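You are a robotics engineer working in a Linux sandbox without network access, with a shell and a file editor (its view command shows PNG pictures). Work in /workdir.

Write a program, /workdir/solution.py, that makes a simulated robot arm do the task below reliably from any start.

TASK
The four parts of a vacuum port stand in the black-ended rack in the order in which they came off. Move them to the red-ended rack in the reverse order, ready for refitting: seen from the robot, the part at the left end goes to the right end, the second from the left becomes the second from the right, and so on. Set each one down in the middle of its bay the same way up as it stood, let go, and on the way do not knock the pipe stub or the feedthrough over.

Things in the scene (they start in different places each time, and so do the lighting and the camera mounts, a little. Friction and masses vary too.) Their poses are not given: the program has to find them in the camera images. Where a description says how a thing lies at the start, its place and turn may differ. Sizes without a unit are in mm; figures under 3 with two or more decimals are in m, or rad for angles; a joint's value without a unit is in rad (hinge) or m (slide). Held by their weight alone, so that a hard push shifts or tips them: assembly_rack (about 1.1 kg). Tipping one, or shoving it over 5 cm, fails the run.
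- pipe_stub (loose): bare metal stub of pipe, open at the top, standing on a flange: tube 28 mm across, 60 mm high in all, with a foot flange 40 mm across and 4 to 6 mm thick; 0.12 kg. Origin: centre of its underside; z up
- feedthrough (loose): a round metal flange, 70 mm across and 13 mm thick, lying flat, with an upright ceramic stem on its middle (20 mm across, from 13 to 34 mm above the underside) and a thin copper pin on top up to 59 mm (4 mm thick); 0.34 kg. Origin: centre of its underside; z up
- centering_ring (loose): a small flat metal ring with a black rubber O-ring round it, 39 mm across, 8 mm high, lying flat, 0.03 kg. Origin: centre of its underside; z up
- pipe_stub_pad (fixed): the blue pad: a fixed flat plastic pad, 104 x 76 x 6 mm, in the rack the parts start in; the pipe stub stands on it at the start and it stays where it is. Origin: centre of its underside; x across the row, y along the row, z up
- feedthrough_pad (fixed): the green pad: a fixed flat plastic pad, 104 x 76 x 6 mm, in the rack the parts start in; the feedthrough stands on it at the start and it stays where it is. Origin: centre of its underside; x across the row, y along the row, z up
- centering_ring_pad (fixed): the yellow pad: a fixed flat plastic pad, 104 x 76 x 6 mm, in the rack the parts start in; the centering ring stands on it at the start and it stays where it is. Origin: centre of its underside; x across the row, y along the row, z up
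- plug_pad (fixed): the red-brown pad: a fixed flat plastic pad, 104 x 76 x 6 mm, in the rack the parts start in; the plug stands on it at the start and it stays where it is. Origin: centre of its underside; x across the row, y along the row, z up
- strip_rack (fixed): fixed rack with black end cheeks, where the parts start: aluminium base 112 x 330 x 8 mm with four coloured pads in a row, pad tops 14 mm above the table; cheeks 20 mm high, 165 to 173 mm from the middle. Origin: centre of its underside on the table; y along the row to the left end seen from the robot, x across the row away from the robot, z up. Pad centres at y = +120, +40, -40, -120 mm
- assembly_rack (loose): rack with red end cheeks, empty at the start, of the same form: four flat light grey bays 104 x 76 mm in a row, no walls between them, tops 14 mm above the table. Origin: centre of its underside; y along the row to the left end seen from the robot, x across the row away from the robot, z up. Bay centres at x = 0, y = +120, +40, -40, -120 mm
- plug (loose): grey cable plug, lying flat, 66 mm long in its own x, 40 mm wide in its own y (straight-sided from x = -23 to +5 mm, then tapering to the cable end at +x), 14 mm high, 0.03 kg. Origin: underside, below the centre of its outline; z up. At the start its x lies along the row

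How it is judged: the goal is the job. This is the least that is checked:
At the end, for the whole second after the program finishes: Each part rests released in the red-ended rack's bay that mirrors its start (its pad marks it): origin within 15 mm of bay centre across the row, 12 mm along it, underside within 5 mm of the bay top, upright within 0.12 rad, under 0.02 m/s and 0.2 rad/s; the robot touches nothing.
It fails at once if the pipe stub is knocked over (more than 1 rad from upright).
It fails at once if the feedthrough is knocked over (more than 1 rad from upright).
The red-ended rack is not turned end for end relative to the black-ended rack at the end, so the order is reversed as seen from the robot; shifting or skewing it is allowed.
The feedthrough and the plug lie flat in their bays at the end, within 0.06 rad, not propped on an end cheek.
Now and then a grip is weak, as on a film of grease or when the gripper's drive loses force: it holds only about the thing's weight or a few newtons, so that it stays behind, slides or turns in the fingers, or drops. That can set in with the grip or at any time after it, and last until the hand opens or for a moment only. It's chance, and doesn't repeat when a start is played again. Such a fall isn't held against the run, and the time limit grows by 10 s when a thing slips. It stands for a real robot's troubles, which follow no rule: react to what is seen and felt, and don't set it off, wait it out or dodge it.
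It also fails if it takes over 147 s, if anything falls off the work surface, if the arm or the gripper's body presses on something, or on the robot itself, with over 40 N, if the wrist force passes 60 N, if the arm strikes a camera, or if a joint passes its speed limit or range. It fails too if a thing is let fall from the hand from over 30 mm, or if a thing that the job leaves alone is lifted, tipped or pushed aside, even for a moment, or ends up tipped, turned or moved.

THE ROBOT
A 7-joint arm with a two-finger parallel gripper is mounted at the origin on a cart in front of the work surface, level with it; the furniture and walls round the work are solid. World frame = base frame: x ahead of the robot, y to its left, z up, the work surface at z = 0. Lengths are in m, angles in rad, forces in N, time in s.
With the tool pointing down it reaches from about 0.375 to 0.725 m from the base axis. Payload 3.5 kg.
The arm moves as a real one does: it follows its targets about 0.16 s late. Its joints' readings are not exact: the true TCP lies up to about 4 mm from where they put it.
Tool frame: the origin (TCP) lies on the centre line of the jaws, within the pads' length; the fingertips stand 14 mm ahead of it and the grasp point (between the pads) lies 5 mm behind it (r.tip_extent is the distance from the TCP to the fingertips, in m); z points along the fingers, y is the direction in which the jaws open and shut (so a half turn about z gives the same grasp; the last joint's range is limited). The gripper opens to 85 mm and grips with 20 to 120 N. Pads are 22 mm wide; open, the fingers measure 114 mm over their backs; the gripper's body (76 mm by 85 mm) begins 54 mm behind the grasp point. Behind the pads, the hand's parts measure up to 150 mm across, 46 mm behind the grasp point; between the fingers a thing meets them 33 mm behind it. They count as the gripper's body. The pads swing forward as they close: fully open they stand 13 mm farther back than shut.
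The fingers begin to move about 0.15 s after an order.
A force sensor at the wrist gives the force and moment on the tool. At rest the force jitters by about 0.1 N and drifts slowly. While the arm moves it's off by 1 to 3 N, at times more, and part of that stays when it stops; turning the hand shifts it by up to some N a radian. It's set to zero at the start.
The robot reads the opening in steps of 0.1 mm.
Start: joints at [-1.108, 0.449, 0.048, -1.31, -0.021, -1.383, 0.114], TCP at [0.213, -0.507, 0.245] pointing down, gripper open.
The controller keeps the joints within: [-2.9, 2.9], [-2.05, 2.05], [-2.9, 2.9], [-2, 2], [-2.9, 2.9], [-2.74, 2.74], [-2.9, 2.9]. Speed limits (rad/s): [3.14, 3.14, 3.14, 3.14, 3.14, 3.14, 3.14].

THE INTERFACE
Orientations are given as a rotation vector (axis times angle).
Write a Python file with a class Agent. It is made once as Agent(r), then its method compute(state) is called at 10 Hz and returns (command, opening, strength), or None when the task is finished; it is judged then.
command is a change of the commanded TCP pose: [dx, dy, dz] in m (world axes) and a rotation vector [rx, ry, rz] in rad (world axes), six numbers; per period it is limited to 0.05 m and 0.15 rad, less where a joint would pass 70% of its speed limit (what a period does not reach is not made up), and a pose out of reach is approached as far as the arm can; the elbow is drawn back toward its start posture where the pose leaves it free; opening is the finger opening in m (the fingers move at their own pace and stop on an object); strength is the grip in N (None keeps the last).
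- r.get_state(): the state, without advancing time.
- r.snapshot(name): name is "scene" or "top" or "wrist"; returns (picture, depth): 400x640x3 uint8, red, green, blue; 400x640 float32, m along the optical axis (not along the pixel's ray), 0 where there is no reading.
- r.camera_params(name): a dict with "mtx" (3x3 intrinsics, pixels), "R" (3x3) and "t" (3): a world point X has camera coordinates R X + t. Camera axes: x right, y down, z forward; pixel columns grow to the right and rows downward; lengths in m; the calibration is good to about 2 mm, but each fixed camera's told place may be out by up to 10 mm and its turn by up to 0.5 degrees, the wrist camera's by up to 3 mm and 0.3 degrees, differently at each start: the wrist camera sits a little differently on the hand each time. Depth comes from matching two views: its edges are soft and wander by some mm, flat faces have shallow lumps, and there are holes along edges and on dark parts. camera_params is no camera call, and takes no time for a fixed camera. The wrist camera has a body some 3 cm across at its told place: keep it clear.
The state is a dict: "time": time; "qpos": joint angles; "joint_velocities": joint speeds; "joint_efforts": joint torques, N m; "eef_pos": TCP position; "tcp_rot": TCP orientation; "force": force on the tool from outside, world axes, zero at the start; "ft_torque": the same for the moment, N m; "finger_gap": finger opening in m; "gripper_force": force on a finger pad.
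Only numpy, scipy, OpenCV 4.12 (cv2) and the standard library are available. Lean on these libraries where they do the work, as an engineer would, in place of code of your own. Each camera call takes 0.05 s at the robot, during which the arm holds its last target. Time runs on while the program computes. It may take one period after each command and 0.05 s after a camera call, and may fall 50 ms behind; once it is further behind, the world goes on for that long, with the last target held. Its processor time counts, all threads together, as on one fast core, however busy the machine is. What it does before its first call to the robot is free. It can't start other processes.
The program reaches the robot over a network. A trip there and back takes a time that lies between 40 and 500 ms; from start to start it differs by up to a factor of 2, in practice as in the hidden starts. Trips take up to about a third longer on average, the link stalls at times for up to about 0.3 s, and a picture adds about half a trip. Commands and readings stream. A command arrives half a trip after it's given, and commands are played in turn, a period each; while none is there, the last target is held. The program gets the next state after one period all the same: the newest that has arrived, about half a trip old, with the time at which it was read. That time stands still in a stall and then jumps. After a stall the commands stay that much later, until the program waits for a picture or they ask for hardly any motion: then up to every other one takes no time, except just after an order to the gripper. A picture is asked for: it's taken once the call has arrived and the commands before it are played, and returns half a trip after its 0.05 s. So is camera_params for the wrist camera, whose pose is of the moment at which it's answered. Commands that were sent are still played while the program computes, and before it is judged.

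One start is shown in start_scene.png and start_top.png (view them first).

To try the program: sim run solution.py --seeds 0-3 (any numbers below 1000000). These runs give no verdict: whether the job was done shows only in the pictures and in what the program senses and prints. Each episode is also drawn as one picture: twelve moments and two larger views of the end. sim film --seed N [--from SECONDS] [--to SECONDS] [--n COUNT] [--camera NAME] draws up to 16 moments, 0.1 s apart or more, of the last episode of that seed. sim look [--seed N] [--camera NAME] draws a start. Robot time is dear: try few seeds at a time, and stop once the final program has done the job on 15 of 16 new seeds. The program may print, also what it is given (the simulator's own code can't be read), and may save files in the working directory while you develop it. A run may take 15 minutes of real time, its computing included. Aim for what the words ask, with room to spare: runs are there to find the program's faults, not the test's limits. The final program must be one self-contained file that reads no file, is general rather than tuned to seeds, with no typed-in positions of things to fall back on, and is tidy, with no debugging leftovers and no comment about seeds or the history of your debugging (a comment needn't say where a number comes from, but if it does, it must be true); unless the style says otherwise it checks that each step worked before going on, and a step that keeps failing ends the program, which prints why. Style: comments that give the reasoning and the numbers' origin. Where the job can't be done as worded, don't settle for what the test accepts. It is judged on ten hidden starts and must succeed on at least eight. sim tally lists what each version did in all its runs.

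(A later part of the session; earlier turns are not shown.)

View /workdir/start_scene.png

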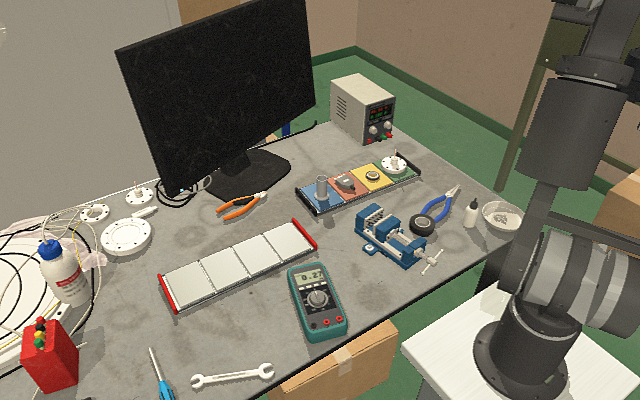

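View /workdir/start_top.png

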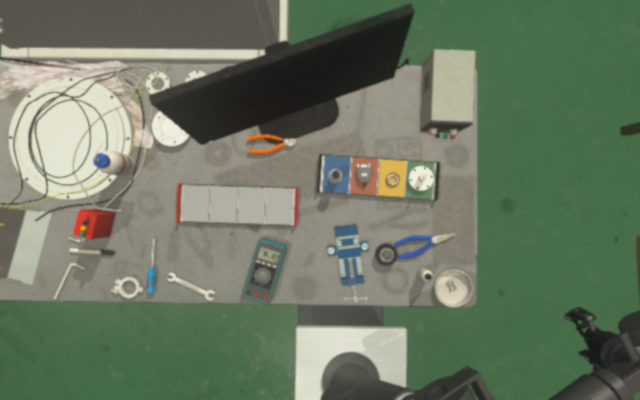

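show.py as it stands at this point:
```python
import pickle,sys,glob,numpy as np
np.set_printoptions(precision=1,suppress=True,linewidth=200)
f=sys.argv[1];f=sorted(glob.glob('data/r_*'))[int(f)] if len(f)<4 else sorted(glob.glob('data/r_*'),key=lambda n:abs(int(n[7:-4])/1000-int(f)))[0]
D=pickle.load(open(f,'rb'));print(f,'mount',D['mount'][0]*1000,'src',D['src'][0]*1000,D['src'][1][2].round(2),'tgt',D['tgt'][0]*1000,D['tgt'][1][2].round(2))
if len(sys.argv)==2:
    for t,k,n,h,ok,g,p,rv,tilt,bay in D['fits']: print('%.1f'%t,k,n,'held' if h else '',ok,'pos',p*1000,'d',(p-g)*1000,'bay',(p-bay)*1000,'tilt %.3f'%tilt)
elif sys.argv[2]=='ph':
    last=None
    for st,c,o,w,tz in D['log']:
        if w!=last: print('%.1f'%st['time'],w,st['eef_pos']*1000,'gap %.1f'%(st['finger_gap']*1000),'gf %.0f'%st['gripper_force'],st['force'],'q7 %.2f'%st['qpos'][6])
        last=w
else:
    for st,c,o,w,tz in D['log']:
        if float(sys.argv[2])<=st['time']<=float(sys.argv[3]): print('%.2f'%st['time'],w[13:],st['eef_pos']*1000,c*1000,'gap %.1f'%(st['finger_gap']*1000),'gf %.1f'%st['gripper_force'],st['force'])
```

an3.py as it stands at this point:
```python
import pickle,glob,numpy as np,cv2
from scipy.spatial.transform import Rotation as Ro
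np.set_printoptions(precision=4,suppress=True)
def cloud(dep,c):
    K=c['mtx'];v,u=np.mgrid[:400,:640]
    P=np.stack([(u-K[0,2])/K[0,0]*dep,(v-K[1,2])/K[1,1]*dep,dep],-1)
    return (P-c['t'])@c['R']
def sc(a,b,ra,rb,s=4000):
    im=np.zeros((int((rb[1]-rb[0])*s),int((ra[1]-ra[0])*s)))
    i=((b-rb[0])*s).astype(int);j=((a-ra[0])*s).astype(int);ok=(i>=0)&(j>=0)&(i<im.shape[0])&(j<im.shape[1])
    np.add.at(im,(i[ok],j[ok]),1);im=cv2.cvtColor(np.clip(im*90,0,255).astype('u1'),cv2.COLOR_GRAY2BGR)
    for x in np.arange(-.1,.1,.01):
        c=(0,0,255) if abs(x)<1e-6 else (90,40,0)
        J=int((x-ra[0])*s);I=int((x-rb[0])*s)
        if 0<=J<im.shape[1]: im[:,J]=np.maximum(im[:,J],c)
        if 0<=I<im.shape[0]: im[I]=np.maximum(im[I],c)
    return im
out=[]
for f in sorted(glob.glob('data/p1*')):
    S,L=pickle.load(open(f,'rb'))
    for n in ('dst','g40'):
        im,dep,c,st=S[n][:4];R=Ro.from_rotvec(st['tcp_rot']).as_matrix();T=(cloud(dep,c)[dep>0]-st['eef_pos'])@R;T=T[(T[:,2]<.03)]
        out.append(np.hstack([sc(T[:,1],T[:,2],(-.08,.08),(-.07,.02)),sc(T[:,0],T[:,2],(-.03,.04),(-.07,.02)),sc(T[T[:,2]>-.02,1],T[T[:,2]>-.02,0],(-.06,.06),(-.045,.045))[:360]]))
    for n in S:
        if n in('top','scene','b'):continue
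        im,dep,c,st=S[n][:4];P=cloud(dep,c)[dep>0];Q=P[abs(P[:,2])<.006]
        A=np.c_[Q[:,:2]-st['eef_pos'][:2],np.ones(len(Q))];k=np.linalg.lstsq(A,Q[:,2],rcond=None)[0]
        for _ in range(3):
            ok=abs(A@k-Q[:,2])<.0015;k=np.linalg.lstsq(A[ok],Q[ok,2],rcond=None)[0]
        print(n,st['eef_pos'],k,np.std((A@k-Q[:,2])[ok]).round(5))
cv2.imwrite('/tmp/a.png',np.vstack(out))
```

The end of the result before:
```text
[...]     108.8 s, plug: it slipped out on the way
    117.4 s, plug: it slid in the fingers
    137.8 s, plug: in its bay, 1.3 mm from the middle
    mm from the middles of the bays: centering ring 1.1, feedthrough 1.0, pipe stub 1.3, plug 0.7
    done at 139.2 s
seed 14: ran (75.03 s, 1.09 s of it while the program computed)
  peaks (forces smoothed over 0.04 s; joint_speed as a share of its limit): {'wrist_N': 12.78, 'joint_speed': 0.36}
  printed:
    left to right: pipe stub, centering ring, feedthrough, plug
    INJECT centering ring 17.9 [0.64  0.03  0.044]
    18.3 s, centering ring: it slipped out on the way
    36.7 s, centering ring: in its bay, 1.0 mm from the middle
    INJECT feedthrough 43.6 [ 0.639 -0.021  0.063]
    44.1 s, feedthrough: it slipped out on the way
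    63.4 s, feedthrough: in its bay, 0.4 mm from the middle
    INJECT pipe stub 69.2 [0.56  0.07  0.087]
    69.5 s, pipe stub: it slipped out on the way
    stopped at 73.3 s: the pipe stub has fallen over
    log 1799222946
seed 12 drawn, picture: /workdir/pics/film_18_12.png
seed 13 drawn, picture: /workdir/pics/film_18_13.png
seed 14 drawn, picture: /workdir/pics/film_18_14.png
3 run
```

```bash
cd /workdir; rm -f $(ls -S data/r_* | head -1); python3 - <<'E'
import pickle,glob,numpy as np
f=sorted(glob.glob('data/r_*'),key=lambda n:abs(int(n[7:-4])/1000-1799223049))[0]
D=pickle.load(open(f,'rb'))
for st,c,o,w,tz in D['log']:
    if np.linalg.norm(st['force'])>12: print(round(st['time'],1),w,st['eef_pos'].round(4),st['force'].round(1),round(st['finger_gap'],4))
E
python3 show.py 1799223049 | tail -32; sim film --seed 14 --from 69.0 --to 70.5 --n 16 --camera wrist; sim film --seed 12 --from 82.7 --to 95 --n 16 --camera wrist
```

```text
28.6 run/transfer/pick/move/follow [0.6216 0.1407 0.0125] [ 0.   0.  13.8] 0.0361
71.9 run/transfer/lower_if_held/spot_in_hand/spot_in_hand/look/tool_points/pause [0.5375 0.1912 0.0883] [-14.    1.5  30. ] 0.0129
72.4 run/transfer/lower_if_held/spot_in_hand/spot_in_hand/look/tool_points/pause [0.538  0.1913 0.0903] [-10.1   1.7  32.1] 0.0001
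72.5 run/transfer/lower_if_held/spot_in_hand/spot_in_hand/look/tool_points/pause [0.538  0.1913 0.0903] [-9.8  1.7 31.8] 0.0001
72.6 run/transfer/lower_if_held/spot_in_hand/spot_in_hand/look/tool_points/pause [0.538  0.1912 0.0903] [-9.9  1.5 31.3] 0.0001
72.7 run/transfer/lower_if_held/spot_in_hand/spot_in_hand/look/tool_points/pause [0.538  0.1912 0.0903] [-9.6  1.4 31.2] 0.0001
72.8 run/transfer/let_go/open_hand/wait_for [0.5379 0.1912 0.0903] [-9.8  1.8 30.8] 0.0001
73.0 run/transfer/let_go/open_hand/wait_for [0.5379 0.1912 0.0904] [-9.6  1.6 30.1] 0.0001
73.1 run/transfer/let_go/open_hand/wait_for [0.5379 0.1912 0.0904] [-9.8  1.6 30. ] 0.0001
16.6 5 centering ring held True pos [ 560.8 -173.2   28.6] d [ 0.1  0.7 -0.4] bay [   4.7 -523.    14.6] tilt 0.032
21.1 6 centering ring held False pos [616.4 152.6  29.7] d [ 15.2 -18.4   0.1] bay [  60.3 -197.1   15.7] tilt 0.032
24.8 7 centering ring  True pos [622.2 142.8   0. ] d [  5.8  -9.9 -29.7] bay [  66.1 -207.   -14. ] tilt 0.000
26.4 8 centering ring  True pos [621.7 140.9   0. ] d [-0.5 -1.9  0. ] bay [  65.6 -208.9  -14. ] tilt 0.000
30.1 9 centering ring held True pos [621.1 141.9  28.8] d [-0.6  1.1 -0.2] bay [  65.  -207.8   14.8] tilt 0.049
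34.1 12 centering ring held True pos [555.9 349.3  29.9] d [-0.3 -0.4 -0. ] bay [-0.3 -0.4 15.9] tilt 0.019
38.2 13 centering ring  True pos [556.9 349.8  14. ] d [0.7 0.  0. ] bay [0.7 0.  0. ] tilt 0.000
40.6 14 feedthrough  True pos [567.9 -87.   14. ] d [ 0.4 -0.8  0. ] bay [  20.3 -357.2    0. ] tilt 0.000
43.7 15 feedthrough held True pos [568.4 -87.   28.4] d [ 0.5 -0.1 -0.6] bay [  20.9 -357.2   14.4] tilt 0.004
47.2 16 feedthrough held False pos [649.2  88.9  29. ] d [ 14.1 -26.1  -0.1] bay [ 101.7 -181.3   15. ] tilt 0.004
50.8 17 feedthrough  True pos [667.8  67.2   0. ] d [ 18.6 -21.8 -29. ] bay [ 120.2 -203.   -14. ] tilt 0.000
53.3 18 feedthrough  True pos [667.1  65.6   0. ] d [-0.7 -1.6  0. ] bay [ 119.6 -204.6  -14. ] tilt 0.000
56.8 19 feedthrough held True pos [668.1  65.9  29.3] d [1.  0.3 0.3] bay [ 120.6 -204.3   15.3] tilt 0.005
60.2 20 feedthrough held True pos [547.8 270.2  29.3] d [0.2 0.  0.2] bay [ 0.2  0.  15.3] tilt 0.011
64.2 21 feedthrough  True pos [548.  270.5  14. ] d [0.5 0.3 0. ] bay [0.5 0.3 0. ] tilt 0.000
66.2 22 pipe stub  True pos [577.6 -10.1  14. ] d [ 0.6 -0.7  0. ] bay [  38.7 -200.7    0. ] tilt 0.000
69.0 23 pipe stub held True pos [577.9 -10.1  29.1] d [0.3 0.  0.1] bay [  39.  -200.7   15.1] tilt 0.025
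72.2 24 pipe stub held True pos [537.8 188.9  16.9] d [ -1.1  -1.8 -12.6] bay [-1.1 -1.8  2.9] tilt 0.162
72.9 25 pipe stub held True pos [538.  188.9  17. ] d [-0.3  0.6  3.9] bay [-0.9 -1.7  3. ] tilt 0.154
76.2 26 pipe stub  True pos [538.4 191.7  14. ] d [ 0.4  2.8 -3. ] bay [-0.6  1.1  0. ] tilt 0.000
78.9 27 plug  True pos [ 551.7 -250.1   14. ] d [-0.6 -0.4  0. ] bay [ -13.1 -679.3    0. ] tilt 0.000
82.3 28 plug held True pos [ 549.8 -249.    28.5] d [-1.9  1.1 -0.5] bay [ -15.  -678.3   14.5] tilt 0.002
83.7 29 plug held False pos [ 559.4 -232.9   31. ] d [  0.2 -22.1   1.9] bay [  -5.4 -662.1   17. ] tilt 0.003
86.5 30 plug  True pos [ 563.1 -235.7   14. ] d [  3.6  -2.8 -17. ] bay [  -1.7 -664.9    0. ] tilt 0.000
88.0 31 plug  True pos [ 562.1 -235.    14. ] d [-1.   0.6  0. ] bay [  -2.7 -664.3    0. ] tilt 0.000
91.4 32 plug held True pos [ 561.6 -234.    28.6] d [-0.5  1.1 -0.4] bay [  -3.2 -663.2   14.6] tilt 0.004
99.7 33 plug held True pos [565.9 428.1  26.2] d [ 1.1 -1.2 -3. ] bay [ 1.1 -1.2 12.2] tilt 0.016
103.8 34 plug  True pos [564.9 430.3  14. ] d [0.1 1.  0. ] bay [0.1 1.  0. ] tilt 0.000
105.4 35 centering ring  True pos [556.2 350.9  14. ] d [-0.7  1.2  0. ] bay [-0.5  2.   0. ] tilt 0.000
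105.4 35 feedthrough  True pos [547.9 270.7  14. ] d [-0.1  0.2  0. ] bay [-0.1  1.3  0. ] tilt 0.000
105.4 35 pipe stub  True pos [536.5 190.2  14. ] d [-1.8 -1.5  0. ] bay [-2.8  0.3  0. ] tilt 0.000
105.4 35 plug  True pos [565.3 431.2  14. ] d [0.4 0.9 0. ] bay [0.  2.7 0. ] tilt 0.000
picture: /workdir/pics/part_2_14.png
picture: /workdir/pics/part_3_12.png
```

View /workdir/pics/part_2_14.png

```bash
cd /workdir; python3 show.py 1799223049 27.9 29.2;  python3 show.py 1799223049 70.9 73.5; python3 show.py 1799223049 90.5 100 | awk 'NR%4==0'; cat > an5.py <<'E'
exec(open('an3.py').read().split('out=[]')[0])
out=[]
for key in (1799223049,1799222946):
  f=sorted(glob.glob('data/r_*'),key=lambda n:abs(int(n[7:-4])/1000-key))[0]
  D=pickle.load(open(f,'rb'));T=[]
  for n,(im,dep),st,*_ in D['shots'][1:]:
    if n=='wrist':continue
    P=cloud(dep,D['cams'][n])[dep>0]-st['eef_pos'];a=np.arctan2(st['eef_pos'][1],st['eef_pos'][0]);print(st['eef_pos'])
    T.append(Ro.from_euler('z',-a).apply(P))
  T=np.vstack(T);T=T[(abs(T[:,:2]).max(1)<.25)&(T[:,2]>.02)]/5
  out.append(np.hstack([sc(T[:,0],-T[:,2],(-.05,.05),(-.1,.0),4500),sc(T[:,1],-T[:,2],(-.05,.05),(-.1,.0),4500),sc(T[T[:,2]>.04,1],-T[T[:,2]>.04,0],(-.05,.05),(-.05,.05),4500)]))
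cv2.imwrite('/tmp/a.png',np.vstack(out))
E
python3 an5.py
```

View /tmp/a.png

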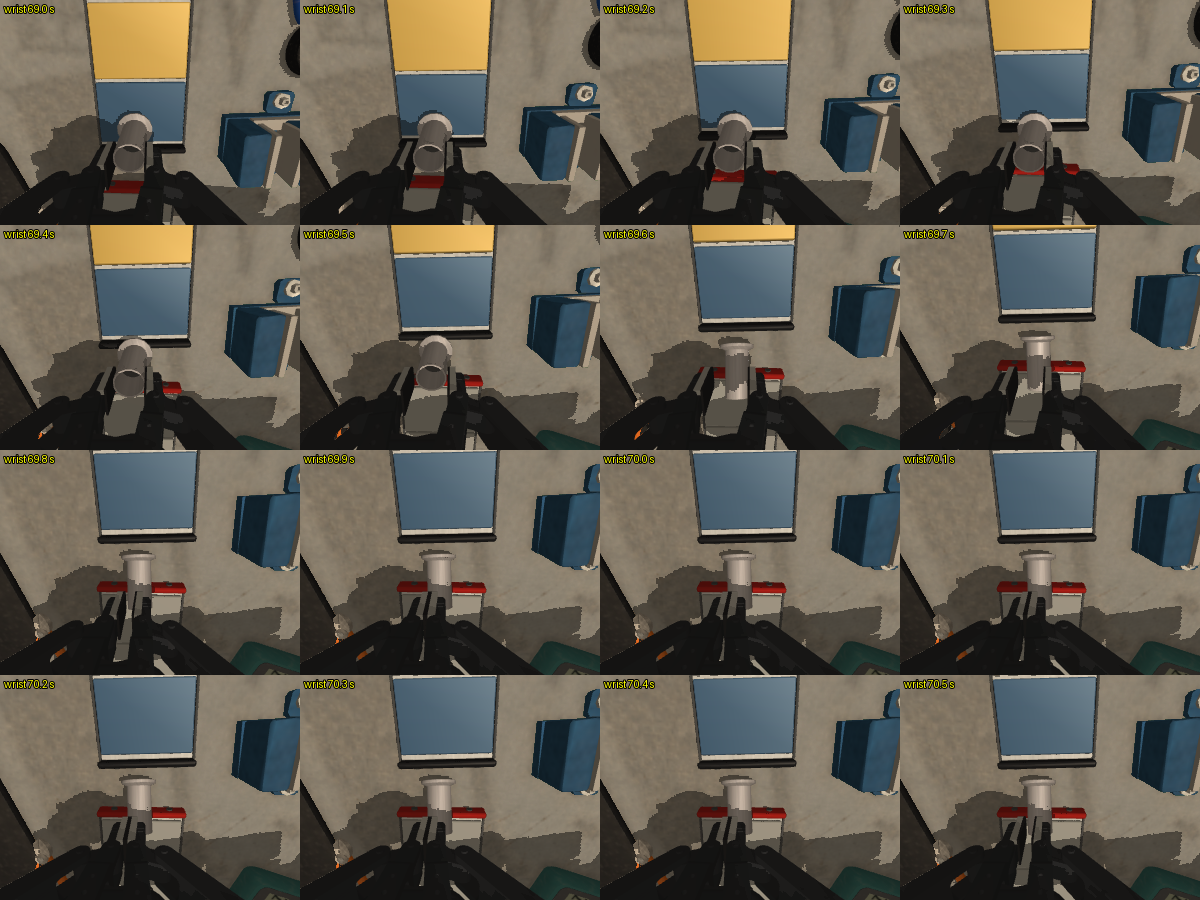

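```text
data/r_1799223049547.pkl mount [  83.1   18.2 -126.7] src [ 562.3 -129.2    0. ] -0.09 tgt [552.3 309.2   0. ] -0.11
27.95 pick/arrive/wait_for [621.6 141.1  15.4] [621.7 140.9  12.2] gap 55.0 gf 0.0 [-0.6 -0.5  0.1]
28.05 pick/arrive/pause [621.6 141.1  13.1] [621.7 140.9  12.2] gap 55.0 gf 0.0 [-0.1 -0.5 -0.2]
28.16 pick/wait_for [621.7 141.   12.5] [621.7 140.9  12.2] gap 55.0 gf 0.0 [-0.  -0.3  0.3]
28.26 pick/wait_for [621.8 140.9  12.4] [621.7 140.9  12.2] gap 55.0 gf 0.0 [ 0.  -0.4  0.5]
28.36 pick/wait_for [621.8 140.9  12.3] [621.7 140.9  12.2] gap 55.0 gf 0.0 [-0.  -0.4  0.2]
28.46 pick/wait_for [621.7 140.7  12.2] [621.7 140.9  12.2] gap 46.8 gf 0.0 [ 0.  -0.5  0.3]
28.56 pick/move/follow [621.6 140.7  12.5] [621.7 140.9  13.8] gap 36.1 gf 39.0 [ 0.   0.  13.8]
28.66 pick/move/follow [621.7 140.7  12.5] [621.7 140.9  17. ] gap 36.0 gf 39.1 [ 0.2 -0.1  9.7]
28.76 pick/move/follow [621.7 140.7  12.5] [621.7 140.9  21.9] gap 36.0 gf 39.0 [ 0.2 -0.3  9.4]
28.86 pick/move/follow [621.6 140.7  12.5] [621.7 140.9  26.7] gap 36.0 gf 39.0 [ 0.9 -0.3  9. ]
28.96 pick/move/follow [620.1 140.4  13. ] [621.7 140.9  31.5] gap 35.9 gf 39.9 [-0.3 -0.3 -0.7]
29.06 pick/move/follow [619.7 140.1  17.2] [621.7 140.9  36.4] gap 35.9 gf 39.9 [ 0.  -0.5  0.2]
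29.08 pick/move/follow [620.  140.1  18.7] [621.7 140.9  39.6] gap 35.9 gf 39.9 [ 0.1 -0.  -0.4]
29.08 pick/move/follow [620.  140.1  18.7] [621.7 140.9  41.2] gap 35.9 gf 39.9 [ 0.1 -0.  -0.4]
data/r_1799223049547.pkl mount [  83.1   18.2 -126.7] src [ 562.3 -129.2    0. ] -0.09 tgt [552.3 309.2   0. ] -0.11
70.91 carry [556.  129.9  86.5] [548.1 173.6  86.5] gap 26.3 gf 39.4 [-1.   2.9 -1.2]
71.01 carry [556.1 136.2  86.5] [544.4 180.5  86.5] gap 26.3 gf 39.4 [-0.3  0.6 -0.3]
71.11 carry [556.3 144.2  86.5] [541.6 185.7  86.5] gap 26.3 gf 39.4 [-0.3  0.2 -2.2]
71.21 carry [554.4 156.4  86.4] [539.6 189.1  86.5] gap 26.3 gf 39.4 [-0.4  0.9 -2.3]
71.31 carry [551.1 167.7  86.4] [538.6 190.8  86.5] gap 26.3 gf 39.4 [-0.7  0.2 -2.5]
71.41 set_down/check_hold/spot_in_hand/spot_in_hand/look/tool_points/pause [546.7 178.   85.7] [538.6 190.8  86.5] gap 26.3 gf 39.4 [-0.7  1.5 -1.7]
71.51 set_down/check_hold/spot_in_hand/spot_in_hand/look/tool_points/pause [543.2 183.7  85.3] [538.6 190.8  86.5] gap 26.3 gf 39.4 [-0.8 -0.1 -1.8]
71.60 set_down/check_hold/spot_in_hand/spot_in_hand/look/tool_points/pause [541.  187.6  85.6] [538.6 190.8  86.5] gap 28.7 gf 0.0 [-1.   0.  -0.2]
71.71 set_down/check_hold/spot_in_hand/spot_in_hand/look/tool_points/pause [538.1 189.8  86.2] [538.6 190.8  86.5] gap 31.0 gf 0.0 [-0.8  0.7  0.5]
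71.81 set_down/check_hold/spot_in_hand/spot_in_hand/look/tool_points/pause [538.  190.5  86.5] [538.6 190.8  86.5] gap 27.5 gf 3.3 [-4.5  0.3  6. ]
71.91 lower_if_held/spot_in_hand/spot_in_hand/look/tool_points/pause [537.5 191.2  88.3] [538.6 190.8  86.5] gap 12.9 gf 15.0 [-14.    1.5  30. ]
72.37 lower_if_held/spot_in_hand/spot_in_hand/look/tool_points/pause [538.  191.3  90.3] [538.6 190.8  86.5] gap 0.1 gf 16.1 [-10.1   1.7  32.1]
72.47 lower_if_held/spot_in_hand/spot_in_hand/look/tool_points/pause [538.  191.3  90.3] [538.6 190.8  86.5] gap 0.1 gf 16.1 [-9.8  1.7 31.8]
72.57 lower_if_held/spot_in_hand/spot_in_hand/look/tool_points/pause [538.  191.2  90.3] [538.6 190.8  86.5] gap 0.1 gf 15.9 [-9.9  1.5 31.3]
72.67 lower_if_held/spot_in_hand/spot_in_hand/look/tool_points/pause [538.  191.2  90.3] [538.6 190.8  86.5] gap 0.1 gf 15.7 [-9.6  1.4 31.2]
72.77 let_go/open_hand/wait_for [537.9 191.2  90.3] [538.6 190.8  86.5] gap 0.1 gf 15.6 [-9.8  1.8 30.8]
73.00 let_go/open_hand/wait_for [537.9 191.2  90.4] [538.6 190.8  86.5] gap 0.1 gf 15.3 [-9.6  1.6 30.1]
73.10 let_go/open_hand/wait_for [537.9 191.2  90.4] [538.6 190.8  86.5] gap 0.1 gf 15.2 [-9.8  1.6 30. ]
73.20 let_go/open_hand/wait_for [538.3 191.3  89.8] [538.6 190.8  86.5] gap 12.2 gf 0.8 [-1.3  0.6  1.7]
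73.30 let_go/open_hand/wait_for [538.7 191.3  88.9] [538.6 190.8  86.5] gap 27.2 gf 0.0 [-0.5  0.6  0.1]
73.40 let_go/rise/move/follow [538.6 191.1  88. ] [538.6 190.8  93.3] gap 34.0 gf 0.0 [-0.4  0.6 -0.1]
73.50 let_go/rise/move/follow [538.6 191.   87.3] [538.6 190.8 106.9] gap 34.0 gf 0.0 [-0.6  0.3 -0.1]
90.75 pick/check_hold/spot_in_hand/spot_in_hand/look/tool_points/pause [ 564.1 -235.2   37.8] [ 565.  -235.6   45. ] gap 38.7 gf 40.2 [ 1.  -0.6 -0.3]
91.15 pick/check_hold/spot_in_hand/spot_in_hand/look/tool_points/pause [ 564.9 -235.3   44.7] [ 565.  -235.6   45. ] gap 38.7 gf 40.2 [-0.1 -0.4 -0.5]
91.80 carry [ 565.1 -235.5   46.3] [ 564.  -216.2   45.5] gap 38.7 gf 40.2 [ 0.7 -0.7 -0.5]
92.19 carry [ 564.2 -208.2   45.7] [ 564.  -170.5   45.5] gap 38.7 gf 40.2 [ 0.4 -0.8 -1. ]
92.59 carry [ 564.2 -161.3   45.5] [ 564.  -122.9   45.5] gap 38.7 gf 40.2 [-0.4 -0.7 -0.2]
93.00 carry [ 564.1 -112.8   45.5] [564.  -75.2  45.5] gap 38.7 gf 40.2 [-0.1 -0.4  0. ]
93.40 carry [564.1 -65.2  45.5] [564.  -27.5  45.5] gap 38.4 gf 43.6 [ 0.1 -0.  -0.8]
93.80 carry [564.8 -17.4  47.1] [564.   20.2  45.5] gap 38.4 gf 43.6 [-0.1 -0.3 -1.8]
94.20 carry [563.6  30.   45.3] [561.8  67.6  45.5] gap 38.4 gf 43.6 [ 1.9 -0.8  0.3]
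94.60 carry [555.3  75.6  44.4] [524.4  95.2  45.5] gap 38.4 gf 43.6 [ 0.4 -0.3 -1. ]
95.00 carry [516.  100.1  45.3] [480.2 109.8  47.5] gap 38.4 gf 43.6 [1.  0.3 0.1]
95.40 carry [471.3 111.5  47.5] [440.7 131.   45.5] gap 38.4 gf 43.6 [ 0.2 -0.3 -0.3]
95.80 carry [438.8 140.5  46.7] [442.6 177.2  45.5] gap 38.4 gf 43.6 [-0.8 -1.9 -0.8]
96.20 carry [444.5 186.2  45.9] [450.9 224.1  45.5] gap 38.4 gf 43.6 [ 0.4  0.2 -0.2]
96.60 carry [452.  233.6  45.6] [455.8 271.5  45.5] gap 38.4 gf 43.6 [-0. -0. -0.]
97.00 carry [456.1 281.3  45.5] [456.6 319.1  45.5] gap 38.4 gf 43.6 [ 0.2 -0.1 -0.5]
97.39 carry [457.9 328.2  45.5] [461.1 366.5  45.5] gap 38.4 gf 43.6 [-0.7 -0.5  0.2]
97.80 carry [464.1 376.7  45.4] [494.7 392.   45.5] gap 38.4 gf 43.6 [-1.1 -0.2 -0.1]
98.20 carry [503.2 393.7  45.4] [541.5 396.9  45.5] gap 38.4 gf 43.6 [ 0.3 -1.5 -0.3]
98.58 carry [547.6 401.5  45.4] [563.2 424.5  45.5] gap 38.4 gf 43.6 [ 0.7 -1.9 -0.7]
98.98 set_down/check_hold/spot_in_hand/spot_in_hand/look/tool_points/pause [560.7 419.8  45.5] [568.2 427.8  45.5] gap 38.4 gf 43.6 [-0.3 -0.8 -0.3]
99.39 set_down/move/follow [567.  429.   45.4] [568.1 428.3  45.5] gap 38.4 gf 43.6 [ 0.3 -0.5 -0.2]
[0.556  0.3494 0.042 ]
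[0.5557 0.3486 0.0412]
[0.5428 0.2439 0.041 ]
[0.5427 0.2431 0.0404]
```

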